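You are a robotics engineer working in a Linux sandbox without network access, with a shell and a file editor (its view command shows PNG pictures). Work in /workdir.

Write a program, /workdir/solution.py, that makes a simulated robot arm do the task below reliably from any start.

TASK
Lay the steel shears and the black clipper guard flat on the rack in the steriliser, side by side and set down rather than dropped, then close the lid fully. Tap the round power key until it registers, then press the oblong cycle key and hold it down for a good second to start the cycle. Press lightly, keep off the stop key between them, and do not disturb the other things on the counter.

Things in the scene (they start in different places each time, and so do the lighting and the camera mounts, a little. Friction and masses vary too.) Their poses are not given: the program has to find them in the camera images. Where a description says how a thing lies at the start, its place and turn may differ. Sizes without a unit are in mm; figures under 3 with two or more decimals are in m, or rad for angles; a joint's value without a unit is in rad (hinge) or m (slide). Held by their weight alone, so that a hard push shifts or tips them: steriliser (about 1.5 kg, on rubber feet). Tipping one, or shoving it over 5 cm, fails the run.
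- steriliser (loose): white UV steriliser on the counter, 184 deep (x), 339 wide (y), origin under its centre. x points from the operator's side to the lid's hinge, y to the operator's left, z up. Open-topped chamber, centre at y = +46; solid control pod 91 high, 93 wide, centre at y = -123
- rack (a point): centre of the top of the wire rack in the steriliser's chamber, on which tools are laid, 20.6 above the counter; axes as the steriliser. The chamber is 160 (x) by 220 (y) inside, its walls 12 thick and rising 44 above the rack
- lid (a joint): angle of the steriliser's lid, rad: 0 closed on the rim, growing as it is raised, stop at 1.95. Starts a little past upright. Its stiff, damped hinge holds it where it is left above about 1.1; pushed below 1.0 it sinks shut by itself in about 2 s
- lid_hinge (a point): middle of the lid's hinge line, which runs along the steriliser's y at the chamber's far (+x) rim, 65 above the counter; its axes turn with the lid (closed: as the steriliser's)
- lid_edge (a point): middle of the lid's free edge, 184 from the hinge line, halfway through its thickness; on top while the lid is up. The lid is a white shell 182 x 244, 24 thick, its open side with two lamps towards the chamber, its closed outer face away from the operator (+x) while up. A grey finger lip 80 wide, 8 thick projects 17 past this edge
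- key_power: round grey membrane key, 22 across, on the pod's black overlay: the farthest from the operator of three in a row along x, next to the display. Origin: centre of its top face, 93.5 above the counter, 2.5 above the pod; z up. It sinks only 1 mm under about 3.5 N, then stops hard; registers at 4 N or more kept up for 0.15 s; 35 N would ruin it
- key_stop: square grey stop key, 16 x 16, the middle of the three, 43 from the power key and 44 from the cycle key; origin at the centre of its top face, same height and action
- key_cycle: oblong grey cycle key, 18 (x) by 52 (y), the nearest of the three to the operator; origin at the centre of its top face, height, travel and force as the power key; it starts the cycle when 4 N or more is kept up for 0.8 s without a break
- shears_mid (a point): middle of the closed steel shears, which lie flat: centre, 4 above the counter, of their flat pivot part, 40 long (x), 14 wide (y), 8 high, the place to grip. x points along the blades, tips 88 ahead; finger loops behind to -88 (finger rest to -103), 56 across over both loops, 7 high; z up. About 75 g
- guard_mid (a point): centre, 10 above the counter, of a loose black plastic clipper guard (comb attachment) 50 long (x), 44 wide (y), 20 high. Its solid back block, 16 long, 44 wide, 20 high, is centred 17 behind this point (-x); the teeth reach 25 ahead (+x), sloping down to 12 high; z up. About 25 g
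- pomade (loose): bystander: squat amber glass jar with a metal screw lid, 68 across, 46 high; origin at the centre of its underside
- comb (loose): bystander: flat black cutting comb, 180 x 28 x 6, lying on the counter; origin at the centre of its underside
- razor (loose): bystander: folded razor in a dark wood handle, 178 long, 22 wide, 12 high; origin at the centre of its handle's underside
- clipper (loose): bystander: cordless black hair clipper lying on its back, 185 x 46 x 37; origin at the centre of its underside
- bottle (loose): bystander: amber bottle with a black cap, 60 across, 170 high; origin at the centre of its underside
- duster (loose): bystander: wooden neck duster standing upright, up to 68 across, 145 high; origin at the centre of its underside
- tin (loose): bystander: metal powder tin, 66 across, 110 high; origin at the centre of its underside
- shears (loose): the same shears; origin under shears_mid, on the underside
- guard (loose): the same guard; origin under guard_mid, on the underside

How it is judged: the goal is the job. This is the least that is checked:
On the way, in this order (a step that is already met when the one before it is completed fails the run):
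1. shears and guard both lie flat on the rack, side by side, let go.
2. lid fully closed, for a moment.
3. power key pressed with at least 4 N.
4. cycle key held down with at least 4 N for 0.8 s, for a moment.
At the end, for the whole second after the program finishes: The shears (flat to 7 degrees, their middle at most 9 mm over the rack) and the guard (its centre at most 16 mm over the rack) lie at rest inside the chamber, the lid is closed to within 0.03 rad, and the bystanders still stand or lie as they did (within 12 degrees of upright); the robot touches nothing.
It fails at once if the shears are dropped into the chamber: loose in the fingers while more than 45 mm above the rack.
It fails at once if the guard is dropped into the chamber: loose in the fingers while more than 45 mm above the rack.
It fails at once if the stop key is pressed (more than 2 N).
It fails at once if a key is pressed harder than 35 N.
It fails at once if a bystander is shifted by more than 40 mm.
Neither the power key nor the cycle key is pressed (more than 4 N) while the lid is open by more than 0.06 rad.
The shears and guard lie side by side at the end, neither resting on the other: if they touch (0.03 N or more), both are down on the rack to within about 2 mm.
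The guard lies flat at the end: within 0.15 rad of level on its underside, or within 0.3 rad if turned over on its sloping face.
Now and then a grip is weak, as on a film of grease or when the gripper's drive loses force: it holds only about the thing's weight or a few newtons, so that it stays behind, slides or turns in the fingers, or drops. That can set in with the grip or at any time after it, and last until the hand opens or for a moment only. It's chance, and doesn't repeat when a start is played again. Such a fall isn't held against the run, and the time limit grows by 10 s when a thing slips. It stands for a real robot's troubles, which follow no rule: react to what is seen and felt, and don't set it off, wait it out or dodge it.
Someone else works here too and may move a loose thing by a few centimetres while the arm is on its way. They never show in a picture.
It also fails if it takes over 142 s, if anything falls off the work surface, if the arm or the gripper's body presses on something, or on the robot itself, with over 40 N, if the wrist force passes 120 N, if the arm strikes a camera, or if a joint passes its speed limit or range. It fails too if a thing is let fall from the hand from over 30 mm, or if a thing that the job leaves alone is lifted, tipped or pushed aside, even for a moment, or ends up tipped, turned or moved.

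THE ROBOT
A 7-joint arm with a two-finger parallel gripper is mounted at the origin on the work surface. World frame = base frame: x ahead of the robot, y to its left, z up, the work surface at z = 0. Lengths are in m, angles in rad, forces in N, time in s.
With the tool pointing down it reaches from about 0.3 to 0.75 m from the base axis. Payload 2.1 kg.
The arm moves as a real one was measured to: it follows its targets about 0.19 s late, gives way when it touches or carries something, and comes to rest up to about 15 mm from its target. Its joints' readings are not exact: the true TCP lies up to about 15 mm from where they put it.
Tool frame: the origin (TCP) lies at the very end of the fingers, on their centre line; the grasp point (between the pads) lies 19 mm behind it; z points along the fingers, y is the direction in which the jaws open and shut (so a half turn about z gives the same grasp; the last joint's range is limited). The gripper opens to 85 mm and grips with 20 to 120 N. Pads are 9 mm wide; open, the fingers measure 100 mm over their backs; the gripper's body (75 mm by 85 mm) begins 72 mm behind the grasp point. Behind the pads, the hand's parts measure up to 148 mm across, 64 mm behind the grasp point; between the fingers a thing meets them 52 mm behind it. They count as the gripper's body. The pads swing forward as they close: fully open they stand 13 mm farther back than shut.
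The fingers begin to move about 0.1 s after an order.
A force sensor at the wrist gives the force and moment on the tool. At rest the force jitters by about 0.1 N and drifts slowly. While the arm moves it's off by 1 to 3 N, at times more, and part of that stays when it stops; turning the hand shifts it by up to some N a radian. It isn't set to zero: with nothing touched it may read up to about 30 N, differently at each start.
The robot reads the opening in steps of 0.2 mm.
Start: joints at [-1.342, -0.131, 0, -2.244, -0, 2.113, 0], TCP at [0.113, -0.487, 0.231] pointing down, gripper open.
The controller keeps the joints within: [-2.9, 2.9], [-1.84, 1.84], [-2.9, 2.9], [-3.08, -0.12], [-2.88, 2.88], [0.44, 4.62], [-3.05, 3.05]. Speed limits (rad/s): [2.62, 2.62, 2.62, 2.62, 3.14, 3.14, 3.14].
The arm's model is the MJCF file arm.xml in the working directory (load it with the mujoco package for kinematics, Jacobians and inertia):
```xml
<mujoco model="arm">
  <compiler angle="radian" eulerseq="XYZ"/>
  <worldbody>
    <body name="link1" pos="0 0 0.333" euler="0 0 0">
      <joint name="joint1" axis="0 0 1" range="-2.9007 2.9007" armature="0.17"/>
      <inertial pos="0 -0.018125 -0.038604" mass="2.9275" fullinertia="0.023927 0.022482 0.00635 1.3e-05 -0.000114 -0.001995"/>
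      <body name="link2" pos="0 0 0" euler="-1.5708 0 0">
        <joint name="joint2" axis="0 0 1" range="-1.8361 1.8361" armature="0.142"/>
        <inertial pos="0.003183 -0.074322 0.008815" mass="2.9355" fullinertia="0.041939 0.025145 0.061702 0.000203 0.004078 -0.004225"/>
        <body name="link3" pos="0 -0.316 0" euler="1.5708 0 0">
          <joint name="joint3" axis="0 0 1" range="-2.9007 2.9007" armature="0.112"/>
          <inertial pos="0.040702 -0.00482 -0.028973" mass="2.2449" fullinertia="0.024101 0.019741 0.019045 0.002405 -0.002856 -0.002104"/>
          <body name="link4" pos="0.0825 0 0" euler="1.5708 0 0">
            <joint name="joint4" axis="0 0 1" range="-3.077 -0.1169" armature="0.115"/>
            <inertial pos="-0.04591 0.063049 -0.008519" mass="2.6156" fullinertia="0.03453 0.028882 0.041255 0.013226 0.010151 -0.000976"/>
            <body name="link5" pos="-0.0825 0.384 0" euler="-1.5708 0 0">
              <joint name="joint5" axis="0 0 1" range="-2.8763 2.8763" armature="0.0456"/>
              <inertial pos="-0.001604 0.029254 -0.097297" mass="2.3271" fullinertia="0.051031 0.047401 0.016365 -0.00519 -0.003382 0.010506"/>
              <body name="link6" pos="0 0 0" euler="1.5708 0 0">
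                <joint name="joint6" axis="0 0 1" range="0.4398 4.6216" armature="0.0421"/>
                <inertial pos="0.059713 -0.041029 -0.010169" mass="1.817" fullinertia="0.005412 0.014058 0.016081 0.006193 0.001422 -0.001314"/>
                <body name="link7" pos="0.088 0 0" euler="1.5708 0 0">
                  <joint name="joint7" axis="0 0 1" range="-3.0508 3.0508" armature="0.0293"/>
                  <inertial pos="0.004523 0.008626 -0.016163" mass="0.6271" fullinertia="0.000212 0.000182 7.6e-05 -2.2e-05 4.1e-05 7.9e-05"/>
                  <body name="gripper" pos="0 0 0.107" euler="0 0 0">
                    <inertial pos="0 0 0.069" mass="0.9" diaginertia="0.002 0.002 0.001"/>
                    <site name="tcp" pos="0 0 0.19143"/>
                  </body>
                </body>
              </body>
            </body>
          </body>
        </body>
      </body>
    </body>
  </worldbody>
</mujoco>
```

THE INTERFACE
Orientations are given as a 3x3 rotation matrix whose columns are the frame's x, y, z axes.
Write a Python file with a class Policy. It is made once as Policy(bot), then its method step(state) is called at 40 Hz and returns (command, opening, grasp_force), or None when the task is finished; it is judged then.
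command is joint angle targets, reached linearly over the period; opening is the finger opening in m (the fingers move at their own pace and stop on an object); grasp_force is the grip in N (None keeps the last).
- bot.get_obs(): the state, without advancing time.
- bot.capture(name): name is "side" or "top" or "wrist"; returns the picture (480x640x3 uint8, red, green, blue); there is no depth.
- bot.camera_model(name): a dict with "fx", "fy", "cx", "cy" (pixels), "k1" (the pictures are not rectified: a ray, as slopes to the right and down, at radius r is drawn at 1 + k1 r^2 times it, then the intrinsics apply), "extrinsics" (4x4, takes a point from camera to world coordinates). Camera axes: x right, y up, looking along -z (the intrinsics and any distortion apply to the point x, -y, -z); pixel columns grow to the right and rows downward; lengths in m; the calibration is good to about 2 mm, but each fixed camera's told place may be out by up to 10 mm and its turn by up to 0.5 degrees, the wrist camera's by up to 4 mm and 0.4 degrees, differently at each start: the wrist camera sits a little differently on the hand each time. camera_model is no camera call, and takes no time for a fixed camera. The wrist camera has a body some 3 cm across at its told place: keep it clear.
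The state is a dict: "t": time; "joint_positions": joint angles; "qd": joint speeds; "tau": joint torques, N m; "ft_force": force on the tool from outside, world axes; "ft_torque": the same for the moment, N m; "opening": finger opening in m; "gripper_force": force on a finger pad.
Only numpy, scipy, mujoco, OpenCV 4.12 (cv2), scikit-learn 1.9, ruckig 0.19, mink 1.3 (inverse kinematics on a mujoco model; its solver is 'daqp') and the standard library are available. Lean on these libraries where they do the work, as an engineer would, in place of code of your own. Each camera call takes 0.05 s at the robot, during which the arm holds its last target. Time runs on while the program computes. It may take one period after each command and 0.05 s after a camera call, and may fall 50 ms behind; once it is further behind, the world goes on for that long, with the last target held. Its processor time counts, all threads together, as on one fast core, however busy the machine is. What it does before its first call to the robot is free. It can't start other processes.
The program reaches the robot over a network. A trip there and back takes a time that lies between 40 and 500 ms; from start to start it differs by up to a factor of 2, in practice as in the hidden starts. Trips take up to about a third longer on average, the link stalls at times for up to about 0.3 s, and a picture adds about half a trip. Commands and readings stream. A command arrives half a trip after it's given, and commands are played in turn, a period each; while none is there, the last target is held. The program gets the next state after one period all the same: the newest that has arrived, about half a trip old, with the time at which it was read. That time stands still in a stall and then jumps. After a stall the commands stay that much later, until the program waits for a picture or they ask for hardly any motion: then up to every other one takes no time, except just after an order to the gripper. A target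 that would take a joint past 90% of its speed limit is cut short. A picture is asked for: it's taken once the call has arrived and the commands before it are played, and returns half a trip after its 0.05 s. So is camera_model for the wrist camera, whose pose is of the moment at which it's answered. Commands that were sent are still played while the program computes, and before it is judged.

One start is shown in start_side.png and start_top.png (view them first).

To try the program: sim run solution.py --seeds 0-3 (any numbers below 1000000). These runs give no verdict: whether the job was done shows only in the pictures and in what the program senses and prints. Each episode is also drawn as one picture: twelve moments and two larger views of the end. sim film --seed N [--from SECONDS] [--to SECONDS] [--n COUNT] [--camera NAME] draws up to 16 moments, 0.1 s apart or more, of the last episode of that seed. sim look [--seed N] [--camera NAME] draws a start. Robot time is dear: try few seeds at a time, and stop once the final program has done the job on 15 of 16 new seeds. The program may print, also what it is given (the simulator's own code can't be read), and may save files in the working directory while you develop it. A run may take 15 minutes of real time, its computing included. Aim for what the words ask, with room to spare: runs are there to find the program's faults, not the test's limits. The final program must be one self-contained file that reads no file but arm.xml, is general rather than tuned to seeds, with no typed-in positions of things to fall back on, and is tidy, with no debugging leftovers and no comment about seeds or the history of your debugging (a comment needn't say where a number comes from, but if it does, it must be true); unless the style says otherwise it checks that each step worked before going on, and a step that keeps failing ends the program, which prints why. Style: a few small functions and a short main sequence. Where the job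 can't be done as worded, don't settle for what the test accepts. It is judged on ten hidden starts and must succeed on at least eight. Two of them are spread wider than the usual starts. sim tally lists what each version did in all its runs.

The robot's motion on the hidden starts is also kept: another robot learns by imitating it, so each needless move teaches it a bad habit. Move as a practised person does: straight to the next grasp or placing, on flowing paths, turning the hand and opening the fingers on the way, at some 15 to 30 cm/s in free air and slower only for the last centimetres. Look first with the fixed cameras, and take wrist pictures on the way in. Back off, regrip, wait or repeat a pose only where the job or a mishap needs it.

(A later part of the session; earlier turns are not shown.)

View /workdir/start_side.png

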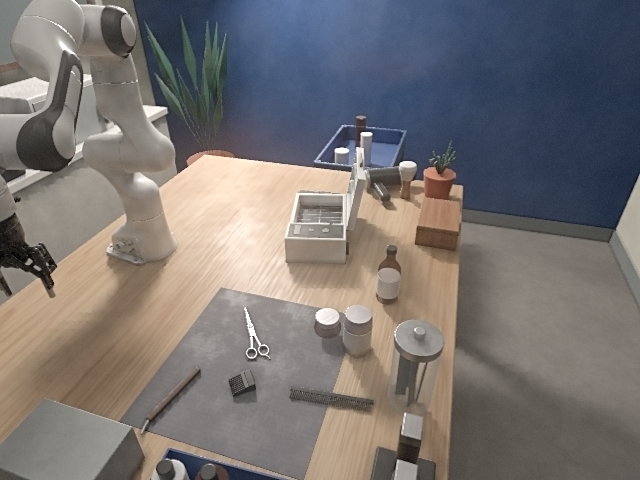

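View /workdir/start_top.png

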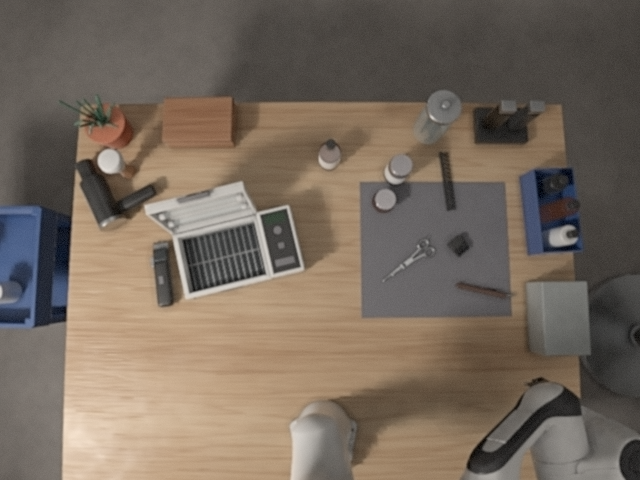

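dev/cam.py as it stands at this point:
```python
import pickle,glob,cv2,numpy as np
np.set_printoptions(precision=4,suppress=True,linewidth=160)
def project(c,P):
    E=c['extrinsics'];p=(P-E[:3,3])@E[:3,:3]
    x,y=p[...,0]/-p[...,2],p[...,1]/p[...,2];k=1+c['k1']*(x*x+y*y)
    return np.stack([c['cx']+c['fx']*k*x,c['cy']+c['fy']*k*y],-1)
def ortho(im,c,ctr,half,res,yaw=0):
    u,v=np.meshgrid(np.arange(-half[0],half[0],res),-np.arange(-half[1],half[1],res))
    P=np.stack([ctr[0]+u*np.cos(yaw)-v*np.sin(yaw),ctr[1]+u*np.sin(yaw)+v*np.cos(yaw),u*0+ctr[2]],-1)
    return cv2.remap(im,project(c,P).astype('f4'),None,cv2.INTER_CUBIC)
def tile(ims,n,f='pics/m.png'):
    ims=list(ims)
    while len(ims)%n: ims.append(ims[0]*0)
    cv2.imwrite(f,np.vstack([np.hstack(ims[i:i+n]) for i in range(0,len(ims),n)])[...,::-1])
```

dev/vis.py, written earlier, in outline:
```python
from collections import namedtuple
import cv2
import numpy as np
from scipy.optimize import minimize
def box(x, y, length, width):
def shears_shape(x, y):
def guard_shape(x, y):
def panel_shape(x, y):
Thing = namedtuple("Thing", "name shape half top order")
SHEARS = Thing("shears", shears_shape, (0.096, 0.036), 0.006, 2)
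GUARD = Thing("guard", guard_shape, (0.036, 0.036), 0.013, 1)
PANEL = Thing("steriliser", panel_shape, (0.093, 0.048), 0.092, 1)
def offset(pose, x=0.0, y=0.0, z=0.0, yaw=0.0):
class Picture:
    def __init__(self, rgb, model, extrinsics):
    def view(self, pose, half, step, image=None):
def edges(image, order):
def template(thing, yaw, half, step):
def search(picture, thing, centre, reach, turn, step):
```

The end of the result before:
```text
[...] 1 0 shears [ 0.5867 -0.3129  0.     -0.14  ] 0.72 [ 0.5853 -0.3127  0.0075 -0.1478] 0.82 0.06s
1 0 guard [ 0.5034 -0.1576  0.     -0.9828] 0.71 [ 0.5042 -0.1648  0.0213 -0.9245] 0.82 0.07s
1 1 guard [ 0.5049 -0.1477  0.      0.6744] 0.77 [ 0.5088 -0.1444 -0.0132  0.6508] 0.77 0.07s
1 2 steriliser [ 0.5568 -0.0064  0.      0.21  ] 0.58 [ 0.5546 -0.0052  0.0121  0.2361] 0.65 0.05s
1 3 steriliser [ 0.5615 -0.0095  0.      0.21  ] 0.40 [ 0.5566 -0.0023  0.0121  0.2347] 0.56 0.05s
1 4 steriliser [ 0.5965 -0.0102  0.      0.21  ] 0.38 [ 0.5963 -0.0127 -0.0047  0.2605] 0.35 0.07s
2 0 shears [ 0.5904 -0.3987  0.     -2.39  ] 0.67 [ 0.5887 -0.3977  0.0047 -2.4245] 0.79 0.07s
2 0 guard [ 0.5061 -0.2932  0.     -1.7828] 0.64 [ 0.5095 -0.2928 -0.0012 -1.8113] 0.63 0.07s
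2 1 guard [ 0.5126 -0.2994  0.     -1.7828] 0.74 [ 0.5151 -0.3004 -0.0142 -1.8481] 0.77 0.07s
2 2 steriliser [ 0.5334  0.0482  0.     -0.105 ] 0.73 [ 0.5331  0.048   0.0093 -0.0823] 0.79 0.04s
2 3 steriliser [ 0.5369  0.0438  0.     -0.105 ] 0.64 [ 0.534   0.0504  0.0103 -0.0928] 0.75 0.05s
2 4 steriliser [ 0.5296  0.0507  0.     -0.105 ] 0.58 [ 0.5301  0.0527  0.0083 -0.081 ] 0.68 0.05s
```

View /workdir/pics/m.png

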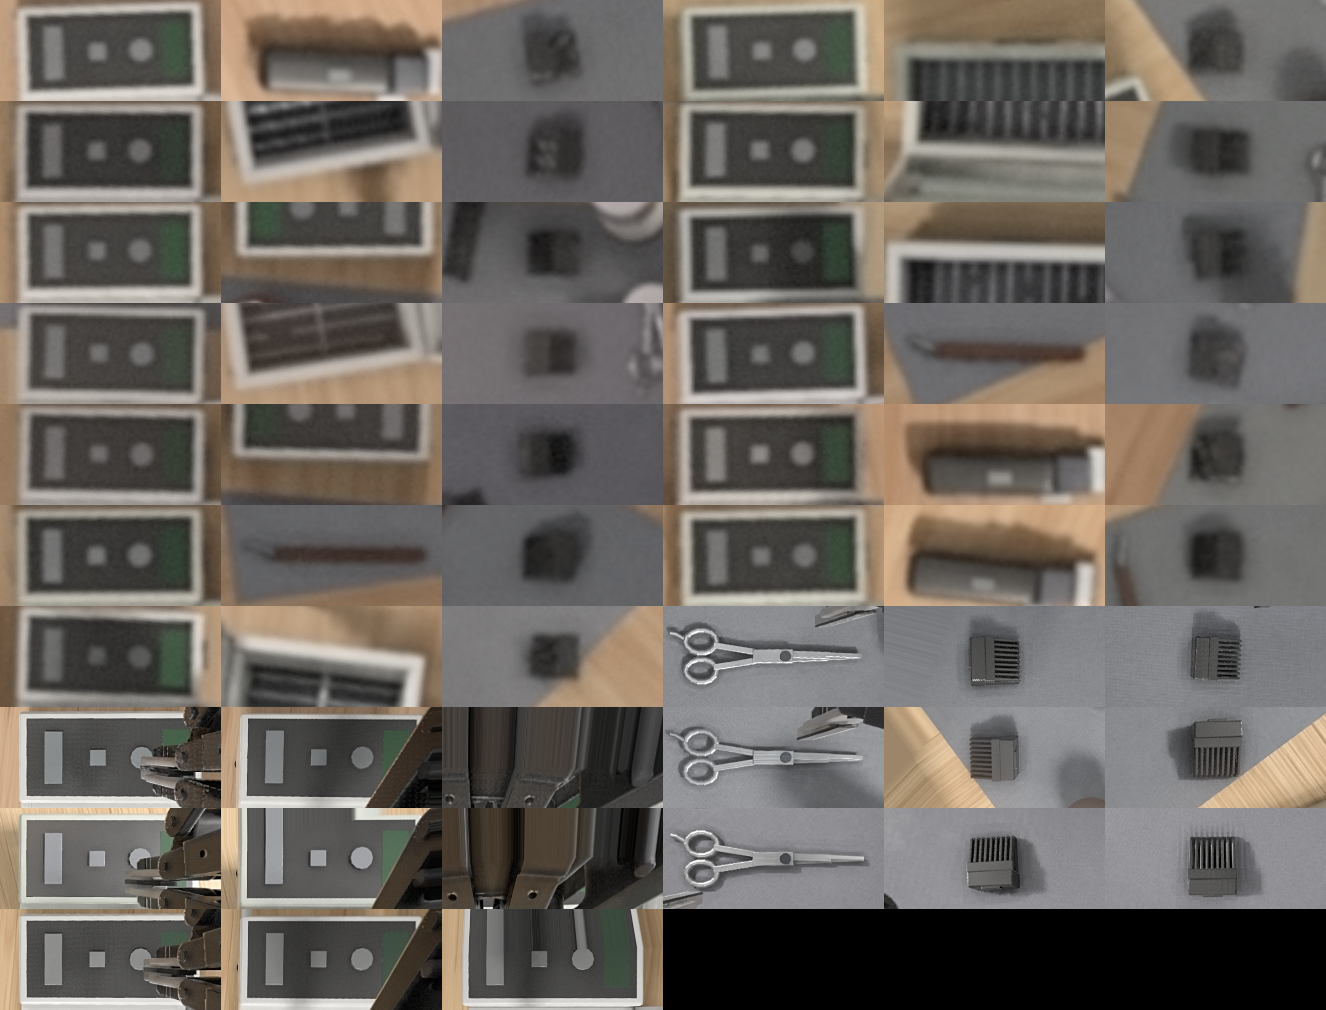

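```bash
cd /workdir; for s in $(seq 20 59); do f=$(sim look --seed $s --camera top | awk '{print $2}'); mv $f data/top$s.png; done
cat > dev/t2.py <<'E'
from cam import *
from vis import *
import sys
from multiprocessing import Pool
def tops():
    L=[pickle.load(open(f,'rb'))['top'] for f in sorted(glob.glob('data/s*.pkl'))]
    return L+[(cv2.imread(f)[...,::-1].copy(),L[1][1]) for f in sorted(glob.glob('data/top*.png'))]
def feats(image,C):
    image = cv2.GaussianBlur(image, (0, 0), 0.6)
    size, angle = cv2.cartToPolar(cv2.Sobel(image, -1, 1, 0), cv2.Sobel(image, -1, 0, 1));m=size/np.hypot(size,C)
    return [cv2.merge(cv2.polarToCart(m,angle)),cv2.merge(cv2.polarToCart(m,2*angle)),m]
def job(a):
    im,c=a;P=Picture(im,c,c['extrinsics']);out=[]
    for th,turn in((SHEARS,3.14),(GUARD,1.57)):
        step=.003;r=np.hypot(*th.half);F=feats(P.view((.5,0,th.top,0),(.27+r,.6+r),step),.2);n=round(r/step);S=[]
        yaws=np.arange(-turn,turn,.09)
        for yaw in yaws:
            v,u=np.mgrid[-n:n+1,-n:n+1]*3.;d=th.shape(np.cos(yaw)*u+np.sin(yaw)*v,np.cos(yaw)*v-np.sin(yaw)*u)
            T=feats(.03*np.clip(-d/3,-.7,.7).astype('f4'),.2);d=d if th is SHEARS else -d;h=((d>9)&(d<20)).astype('f4')
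            S.append([cv2.matchTemplate(f,t,cv2.TM_CCORR) for f,t in zip(F,(T[0]/T[2].sum(),T[1]/T[2].sum(),h/h.sum()))])
        S=np.array(S);o=[]
        for w in W:
            s=np.tensordot(np.float32(w),S,(0,1));k,r_,cc=np.unravel_index(s.argmax(),s.shape);m=s.max(0);b=m.max();cv2.circle(m,(int(cc),int(r_)),20,0,-1)
            p=np.array([.5+(cc-m.shape[1]//2)*step,(r_-m.shape[0]//2)*step,th.top,yaws[k]]);o.append((b,m.max(),*p))
        out.append((o,P.view(o[1][2:],(.11 if th is SHEARS else .05,.05),.001,P.rgb)))
    return out
W=[(1,0,0),(1,0,-.3),(1,0,-.6),(.5,.5,-.3),(.5,.5,-.6),(0,1,-.5),(.7,.3,-.3)]
if __name__=='__main__':
    R=Pool(4).map(job,tops())
    for k in(0,1):
        A=np.array([r[k][0] for r in R]);med=np.median(A[...,2:4],1)
        for i,w in enumerate(W):print(k,w,'off',(np.linalg.norm(A[:,i,2:4]-med,axis=1)>.015).sum(),'best min',A[:,i,0].min().round(2),'2nd max',A[:,i,1].max().round(2),'margin',np.sort(A[:,i,0]-A[:,i,1])[[0,1,2,5,25]])
        print(med.min(0),med.max(0))
    tile([np.hstack([r[0][1],r[1][1]]) for r in R],5)
E
python dev/t2.py
```

View /workdir/pics/m.png

```text
0 (1, 0, 0) off 30 best min 0.46 2nd max 0.51 margin [0.0003 0.0008 0.0017 0.0047 0.0221]
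0 (1, 0, -0.3) off 19 best min 0.25 2nd max 0.31 margin [0.0003 0.0012 0.0013 0.0037 0.0265]
0 (1, 0, -0.6) off 22 best min 0.06 2nd max 0.17 margin [0.0009 0.002  0.0031 0.0063 0.0289]
0 (0.5, 0.5, -0.3) off 14 best min 0.24 2nd max 0.3 margin [0.0005 0.0025 0.0031 0.0074 0.029 ]
0 (0.5, 0.5, -0.6) off 23 best min 0.06 2nd max 0.19 margin [0.0011 0.0011 0.0017 0.0047 0.024 ]
0 (0, 1, -0.5) off 32 best min 0.22 2nd max 0.27 margin [0.0023 0.0028 0.0034 0.0049 0.0211]
0 (0.7, 0.3, -0.3) off 16 best min 0.25 2nd max 0.29 margin [0.0004 0.0046 0.0048 0.0064 0.0227]
[ 0.347 -0.486] [0.71  0.348]
1 (1, 0, 0) off 4 best min 0.77 2nd max 0.84 margin [0.0005 0.0018 0.004  0.012  0.098 ]
1 (1, 0, -0.3) off 1 best min 0.57 2nd max 0.71 margin [0.005  0.0102 0.0105 0.0159 0.0715]
1 (1, 0, -0.6) off 9 best min 0.39 2nd max 0.58 margin [0.0001 0.0046 0.0067 0.0148 0.0624]
1 (0.5, 0.5, -0.3) off 1 best min 0.48 2nd max 0.61 margin [0.0037 0.0054 0.0066 0.0253 0.126 ]
1 (0.5, 0.5, -0.6) off 5 best min 0.31 2nd max 0.48 margin [0.0012 0.0037 0.004  0.0236 0.101 ]
1 (0, 1, -0.5) off 7 best min 0.27 2nd max 0.42 margin [0.0078 0.0194 0.0222 0.028  0.1544]
1 (0.7, 0.3, -0.3) off 0 best min 0.53 2nd max 0.65 margin [0.0046 0.0049 0.0052 0.017  0.1011]
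[ 0.308 -0.486] [0.692 0.486]
```

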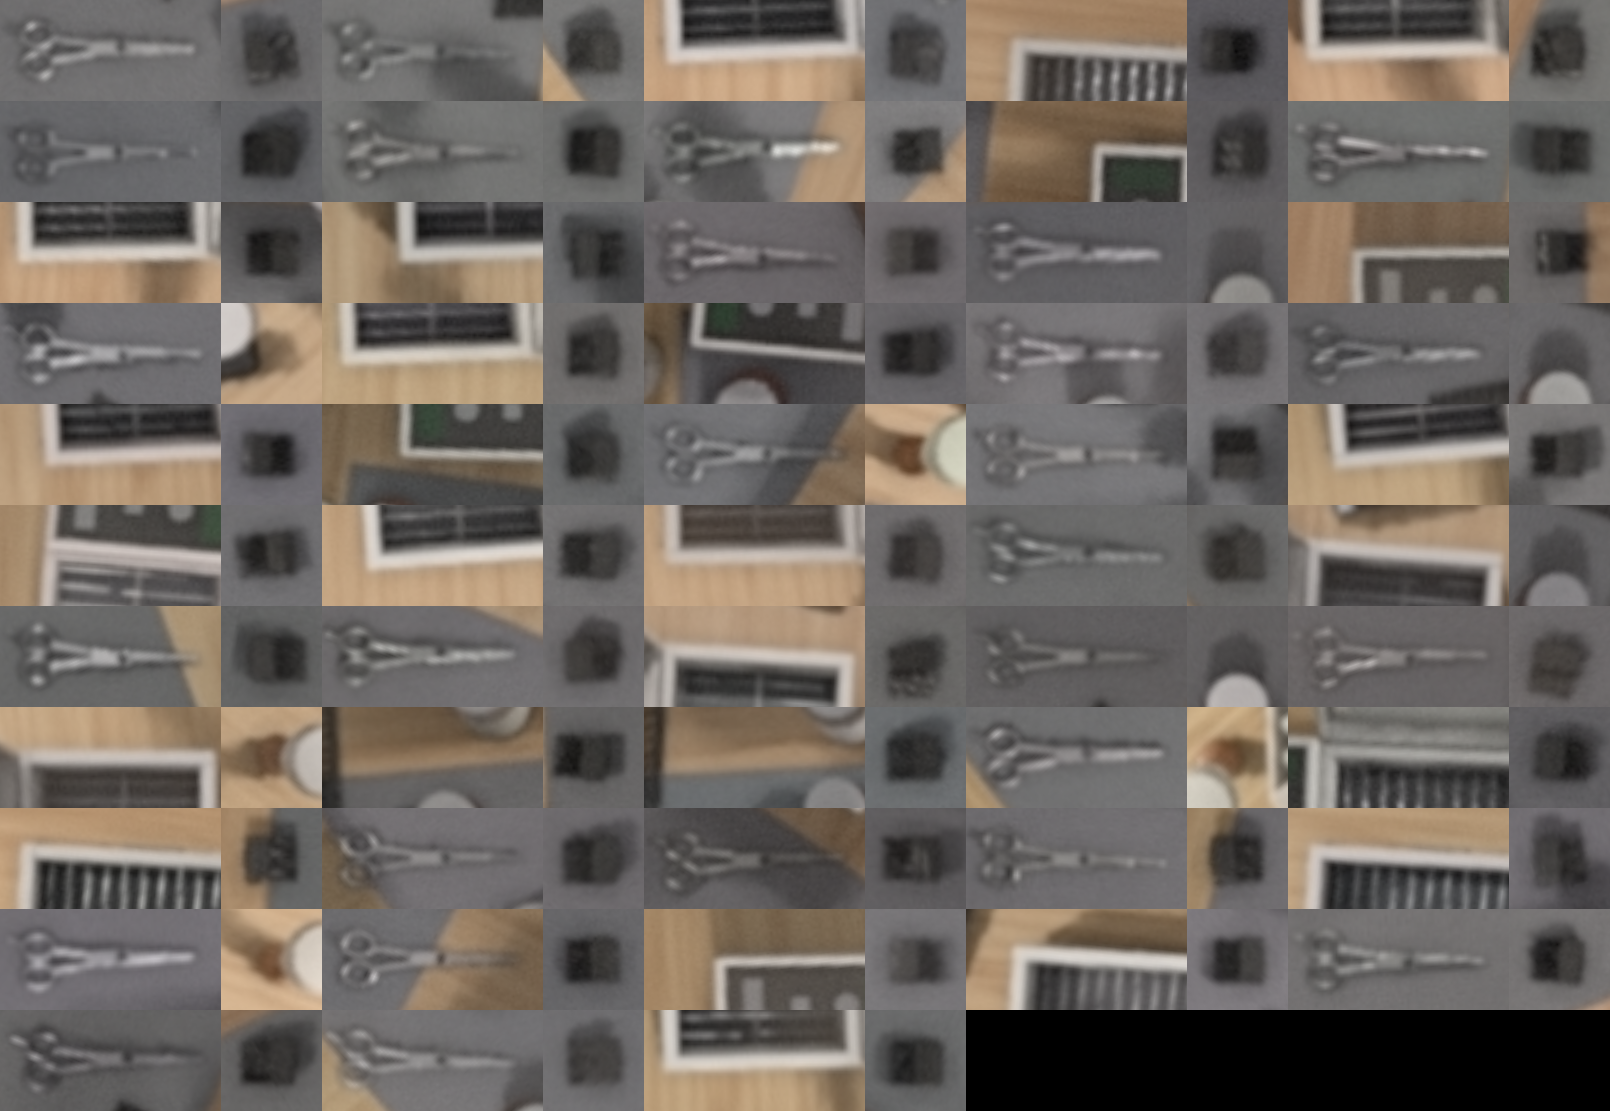

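```bash
cd /workdir; cat > dev/t3.py <<'E'
from t2 import *
G=lambda a,s:cv2.GaussianBlur(a,(0,0),s)
def dog(a,s): return G(a,s)-G(a,s*1.6)
def ridge(a,s,c,w):
    d=dog(a,s);e=G(a,s)-G(a,w);return d/np.sqrt(G(e*e,2.5)+c*c)
V=[(.6,.01,.96),(.8,.01,1.3),(.8,.03,1.3),(.6,.03,2.5),(.8,.03,2.5),(.8,.06,3),(1.1,.03,3)]
def peak(s):
    m=s.copy();r,c=np.unravel_index(m.argmax(),m.shape);b=m.max();cv2.circle(m,(int(c),int(r)),20,-9,-1)
    return b,m.max(),.5+(c-m.shape[1]//2)*.003,(r-m.shape[0]//2)*.003
def job(a):
    im,c=a;P=Picture(im,c,c['extrinsics']);th=SHEARS;step=.003;r=np.hypot(*th.half);I=P.view((.5,0,th.top,0),(.27+r,.6+r),step);n=round(r/step);yaws=np.arange(-3.14,3.14,.09);v,u=np.mgrid[-n:n+1,-n:n+1]*3.
    Ts=[np.clip(-th.shape(np.cos(y)*u+np.sin(y)*v,np.cos(y)*v-np.sin(y)*u)/3,-.7,.7).astype('f4') for y in yaws];o=[]
    for s,cc,w in V:
        F=ridge(I,s,cc,w);S=np.array([cv2.matchTemplate(F,dog(T,s)/abs(dog(T,s)).sum(),cv2.TM_CCORR) for T in Ts]);o.append((*peak(S.max(0)),.006,yaws[S.max((1,2)).argmax()]))
    g=[];L=np.log(P.view((.5,0,.012,0),(.27,.6),step,P.rgb).max(2)+np.float32(10));R=np.hypot(*np.mgrid[-20:21,-20:21])*3
    for bl,ri,ro in((1,14,42),(1.5,12,42),(1.5,12,48),(2,10,45),(1.5,14,38)):
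        B=G(L,bl);s=cv2.erode(B,(abs(R-ro)<2).astype('u1'))-cv2.dilate(B,(R<ri).astype('u1'));g.append((*peak(s),.012,0))
    for bl,ri,ro in((1.5,12,42),(1.5,14,42)):
        B=G(L,bl);d=cv2.dilate(B,(R<ri).astype('u1'));s=np.minimum(cv2.erode(B,(abs(R-ro)<2).astype('u1'))-d,.1)*4+np.median(L)-d;g.append((*peak(s),.012,0))
    return o,g,np.hstack([P.view(o[4][2:],(.11,.05),.001,P.rgb),P.view(g[1][2:],(.05,.05),.001,P.rgb)])
if __name__=='__main__':
    R=Pool(4).map(job,tops())
    for k in(0,1):
        A=np.array([r[k] for r in R]);med=np.median(A[...,2:4],1)
        for i in range(A.shape[1]):print(k,i,'off',(np.linalg.norm(A[:,i,2:4]-med,axis=1)>.02).sum(),'best min',A[:,i,0].min().round(2),'2nd max',A[:,i,1].max().round(2),'ratio',np.sort(A[:,i,1]/A[:,i,0])[::-1][[0,1,2,5,25]])
        print(med.min(0),med.max(0))
    tile([r[2] for r in R],5)
E
python dev/t3.py
```

View /workdir/pics/m.png

```text
0 0 off 11 best min 0.37 2nd max 0.45 ratio [0.9998 0.9924 0.9771 0.9396 0.7526]
0 1 off 4 best min 0.39 2nd max 0.45 ratio [0.9984 0.9777 0.9747 0.9646 0.816 ]
0 2 off 16 best min 0.34 2nd max 0.4 ratio [0.9977 0.9974 0.9951 0.9911 0.9373]
0 3 off 13 best min 0.1 2nd max 0.14 ratio [0.9744 0.9716 0.9569 0.9298 0.6898]
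0 4 off 9 best min 0.15 2nd max 0.19 ratio [0.9902 0.9878 0.9858 0.9654 0.7946]
0 5 off 18 best min 0.12 2nd max 0.17 ratio [0.9994 0.9967 0.9917 0.9704 0.8588]
0 6 off 21 best min 0.21 2nd max 0.25 ratio [0.9994 0.9983 0.9981 0.9922 0.9138]
[ 0.302 -0.486] [0.647 0.216]
1 0 off 7 best min 0.03 2nd max 0.34 ratio [0.9833 0.9057 0.8986 0.8301 0.4864]
1 1 off 5 best min 0.09 2nd max 0.45 ratio [0.997  0.984  0.9718 0.9119 0.5792]
1 2 off 5 best min 0.15 2nd max 0.52 ratio [0.9936 0.983  0.9729 0.8408 0.5185]
1 3 off 3 best min 0.14 2nd max 0.48 ratio [0.9872 0.9797 0.9317 0.8909 0.5645]
1 4 off 8 best min 0.04 2nd max 0.29 ratio [0.9357 0.9002 0.8967 0.8657 0.505 ]
1 5 off 15 best min 1.0 2nd max 1.52 ratio [0.9975 0.9913 0.9884 0.9711 0.8392]
1 6 off 10 best min 0.71 2nd max 1.4 ratio [0.9904 0.976  0.9476 0.9145 0.7656]
[ 0.311 -0.489] [0.77 0.6 ]
```

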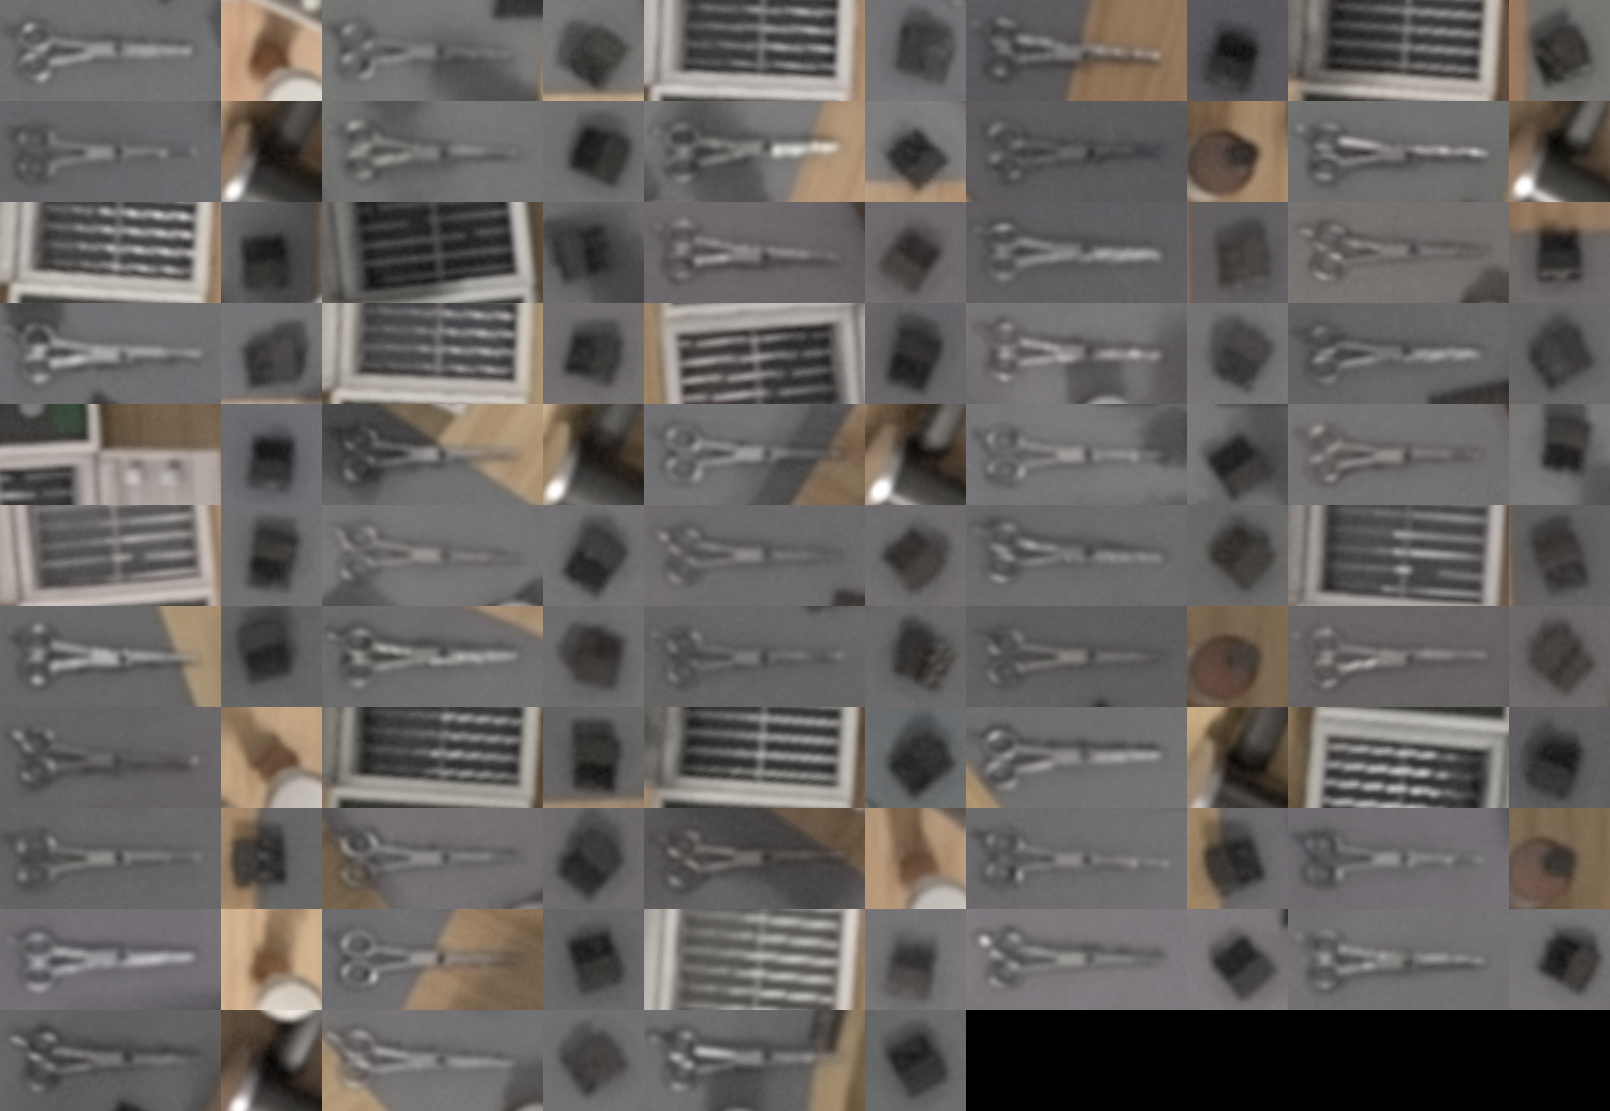

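```bash
cd /workdir; cat > dev/t4.py <<'E'
from t3 import *
V=[(.6,.004,.96),(.6,.01,.96),(.8,.005,1.3),(.8,.01,1.3),(.8,.02,1.3),(.8,.02,2.5)]
def job(a):
    im,c=a;P=Picture(im,c,c['extrinsics']);th=SHEARS;step=.003;r=np.hypot(*th.half);I=P.view((.5,0,th.top,0),(.27+r,.6+r),step);n=round(r/step);yaws=np.arange(-3.14,3.14,.09);v,u=np.mgrid[-n:n+1,-n:n+1]*3.
    pp,_=search(P,PANEL,(.5,0,0,0),(.27,.6),.7,.003)
    Y,X=np.mgrid[-200:201,-90:91]*step;X+=.5;cs,sn=np.cos(pp[3]),np.sin(pp[3]);lx,ly=cs*(X-pp[0])+sn*(Y-pp[1]),cs*(Y-pp[1])-sn*(X-pp[0])
    rgb=P.view((.5,0,.012,0),(.27,.6),step,P.rgb);sat=cv2.cvtColor(G(rgb,1),cv2.COLOR_RGB2HSV)[...,1]/255
    ok=(box(lx-.08,ly-.14,.38,.4)>0)&(np.hypot(X,Y)<.8)&(sat<.33)&(ly<.3)
    Ts=[np.clip(-th.shape(np.cos(y)*u+np.sin(y)*v,np.cos(y)*v-np.sin(y)*u)/3,-.7,.7).astype('f4') for y in yaws];o=[]
    for s,cc,w in V:
        F=ridge(I,s,cc,w);S=np.array([cv2.matchTemplate(F,dog(T,s)/abs(dog(T,s)).sum(),cv2.TM_CCORR) for T in Ts])*ok;o.append((*peak(S.max(0)),.006,yaws[S.max((1,2)).argmax()]))
    g=[];L=np.log(rgb.max(2)+np.float32(10));R=np.hypot(*np.mgrid[-20:21,-20:21])*3
    S1=search(P,GUARD,(.5,0,0,0),(.27,.6),1.57,.003)[1];S2=search(P,GUARD._replace(order=2),(.5,0,0,0),(.27,.6),1.57,.003)[1]
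    B=G(L,2);d=cv2.dilate(B,(R<10).astype('u1'));iso=cv2.erode(B,(abs(R-45)<2).astype('u1'))-d;dk=np.median(L)-d
    for s in (S1.max(0),(S1+S2).max(0)/2,S1.max(0)+iso*.5,S1.max(0)+iso,S1.max(0)+.2*dk,S1.max(0)+.2*dk+.5*iso):g.append((*peak(s*ok),.012,0))
    out=P.view((.56,-.27,0,0),(.28,.3),.003,P.rgb)
    for p,col in((o[3],(255,0,0)),(g[2],(0,255,0))):cv2.circle(out,(int((p[2]-.28)/.003),int((p[3]+.57)/.003)),2,col,-1)
    ss=[sat[round(p[3]/step)+200,round((p[2]-.5)/step)+90] for p in(o[3],g[2])]
    return o,g,out,ss,pp
if __name__=='__main__':
    R=Pool(4).map(job,tops())
    for k in(0,1):
        A=np.array([r[k] for r in R]);med=np.median(A[...,2:4],1)
        for i in range(A.shape[1]):print(k,i,'off',(np.linalg.norm(A[:,i,2:4]-med,axis=1)>.02).sum(),'best min',A[:,i,0].min().round(2),'2nd max',A[:,i,1].max().round(2),'ratio',np.sort(A[:,i,1]/A[:,i,0])[::-1][[0,1,2,5,25]])
        print(med.min(0),med.max(0),np.linalg.norm(med,axis=1).max())
    print(np.max([r[3] for r in R],0),np.min([r[4] for r in R],0),np.max([r[4] for r in R],0))
    tile([r[2] for r in R],9)
E
python dev/t4.py
```

View /workdir/pics/m.png

```text
0 0 off 5 best min 0.34 2nd max 0.41 ratio [0.9872 0.9468 0.8986 0.8252 0.6133]
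0 1 off 6 best min 0.27 2nd max 0.36 ratio [0.9313 0.913  0.877  0.7679 0.5614]
0 2 off 6 best min 0.35 2nd max 0.44 ratio [0.9992 0.9937 0.9887 0.9829 0.6977]
0 3 off 6 best min 0.31 2nd max 0.41 ratio [0.9856 0.9852 0.969  0.9282 0.6562]
0 4 off 7 best min 0.25 2nd max 0.36 ratio [0.9676 0.9573 0.9486 0.9041 0.6362]
0 5 off 5 best min 0.12 2nd max 0.14 ratio [0.9919 0.9763 0.9551 0.8146 0.5443]
[ 0.287 -0.486] [ 0.647 -0.078] 0.7143383302049527
1 0 off 2 best min 0.69 2nd max 0.83 ratio [0.9988 0.9954 0.9934 0.9392 0.8463]
1 1 off 1 best min 0.61 2nd max 0.73 ratio [0.9939 0.9899 0.9887 0.9316 0.7893]
1 2 off 0 best min 0.75 2nd max 0.93 ratio [0.9578 0.9473 0.9414 0.9157 0.7352]
1 3 off 0 best min 0.74 2nd max 1.02 ratio [0.9561 0.923  0.909  0.8925 0.6549]
1 4 off 1 best min 0.82 2nd max 0.96 ratio [0.9898 0.983  0.9736 0.9119 0.8317]
1 5 off 0 best min 0.89 2nd max 1.04 ratio [0.9524 0.944  0.9289 0.9051 0.7367]
[ 0.308 -0.486] [ 0.632 -0.126] 0.7278547245158198
[0.3255 0.1216] [ 0.455 -0.111  0.    -0.175] [0.608  0.168  0.     0.2625]
```

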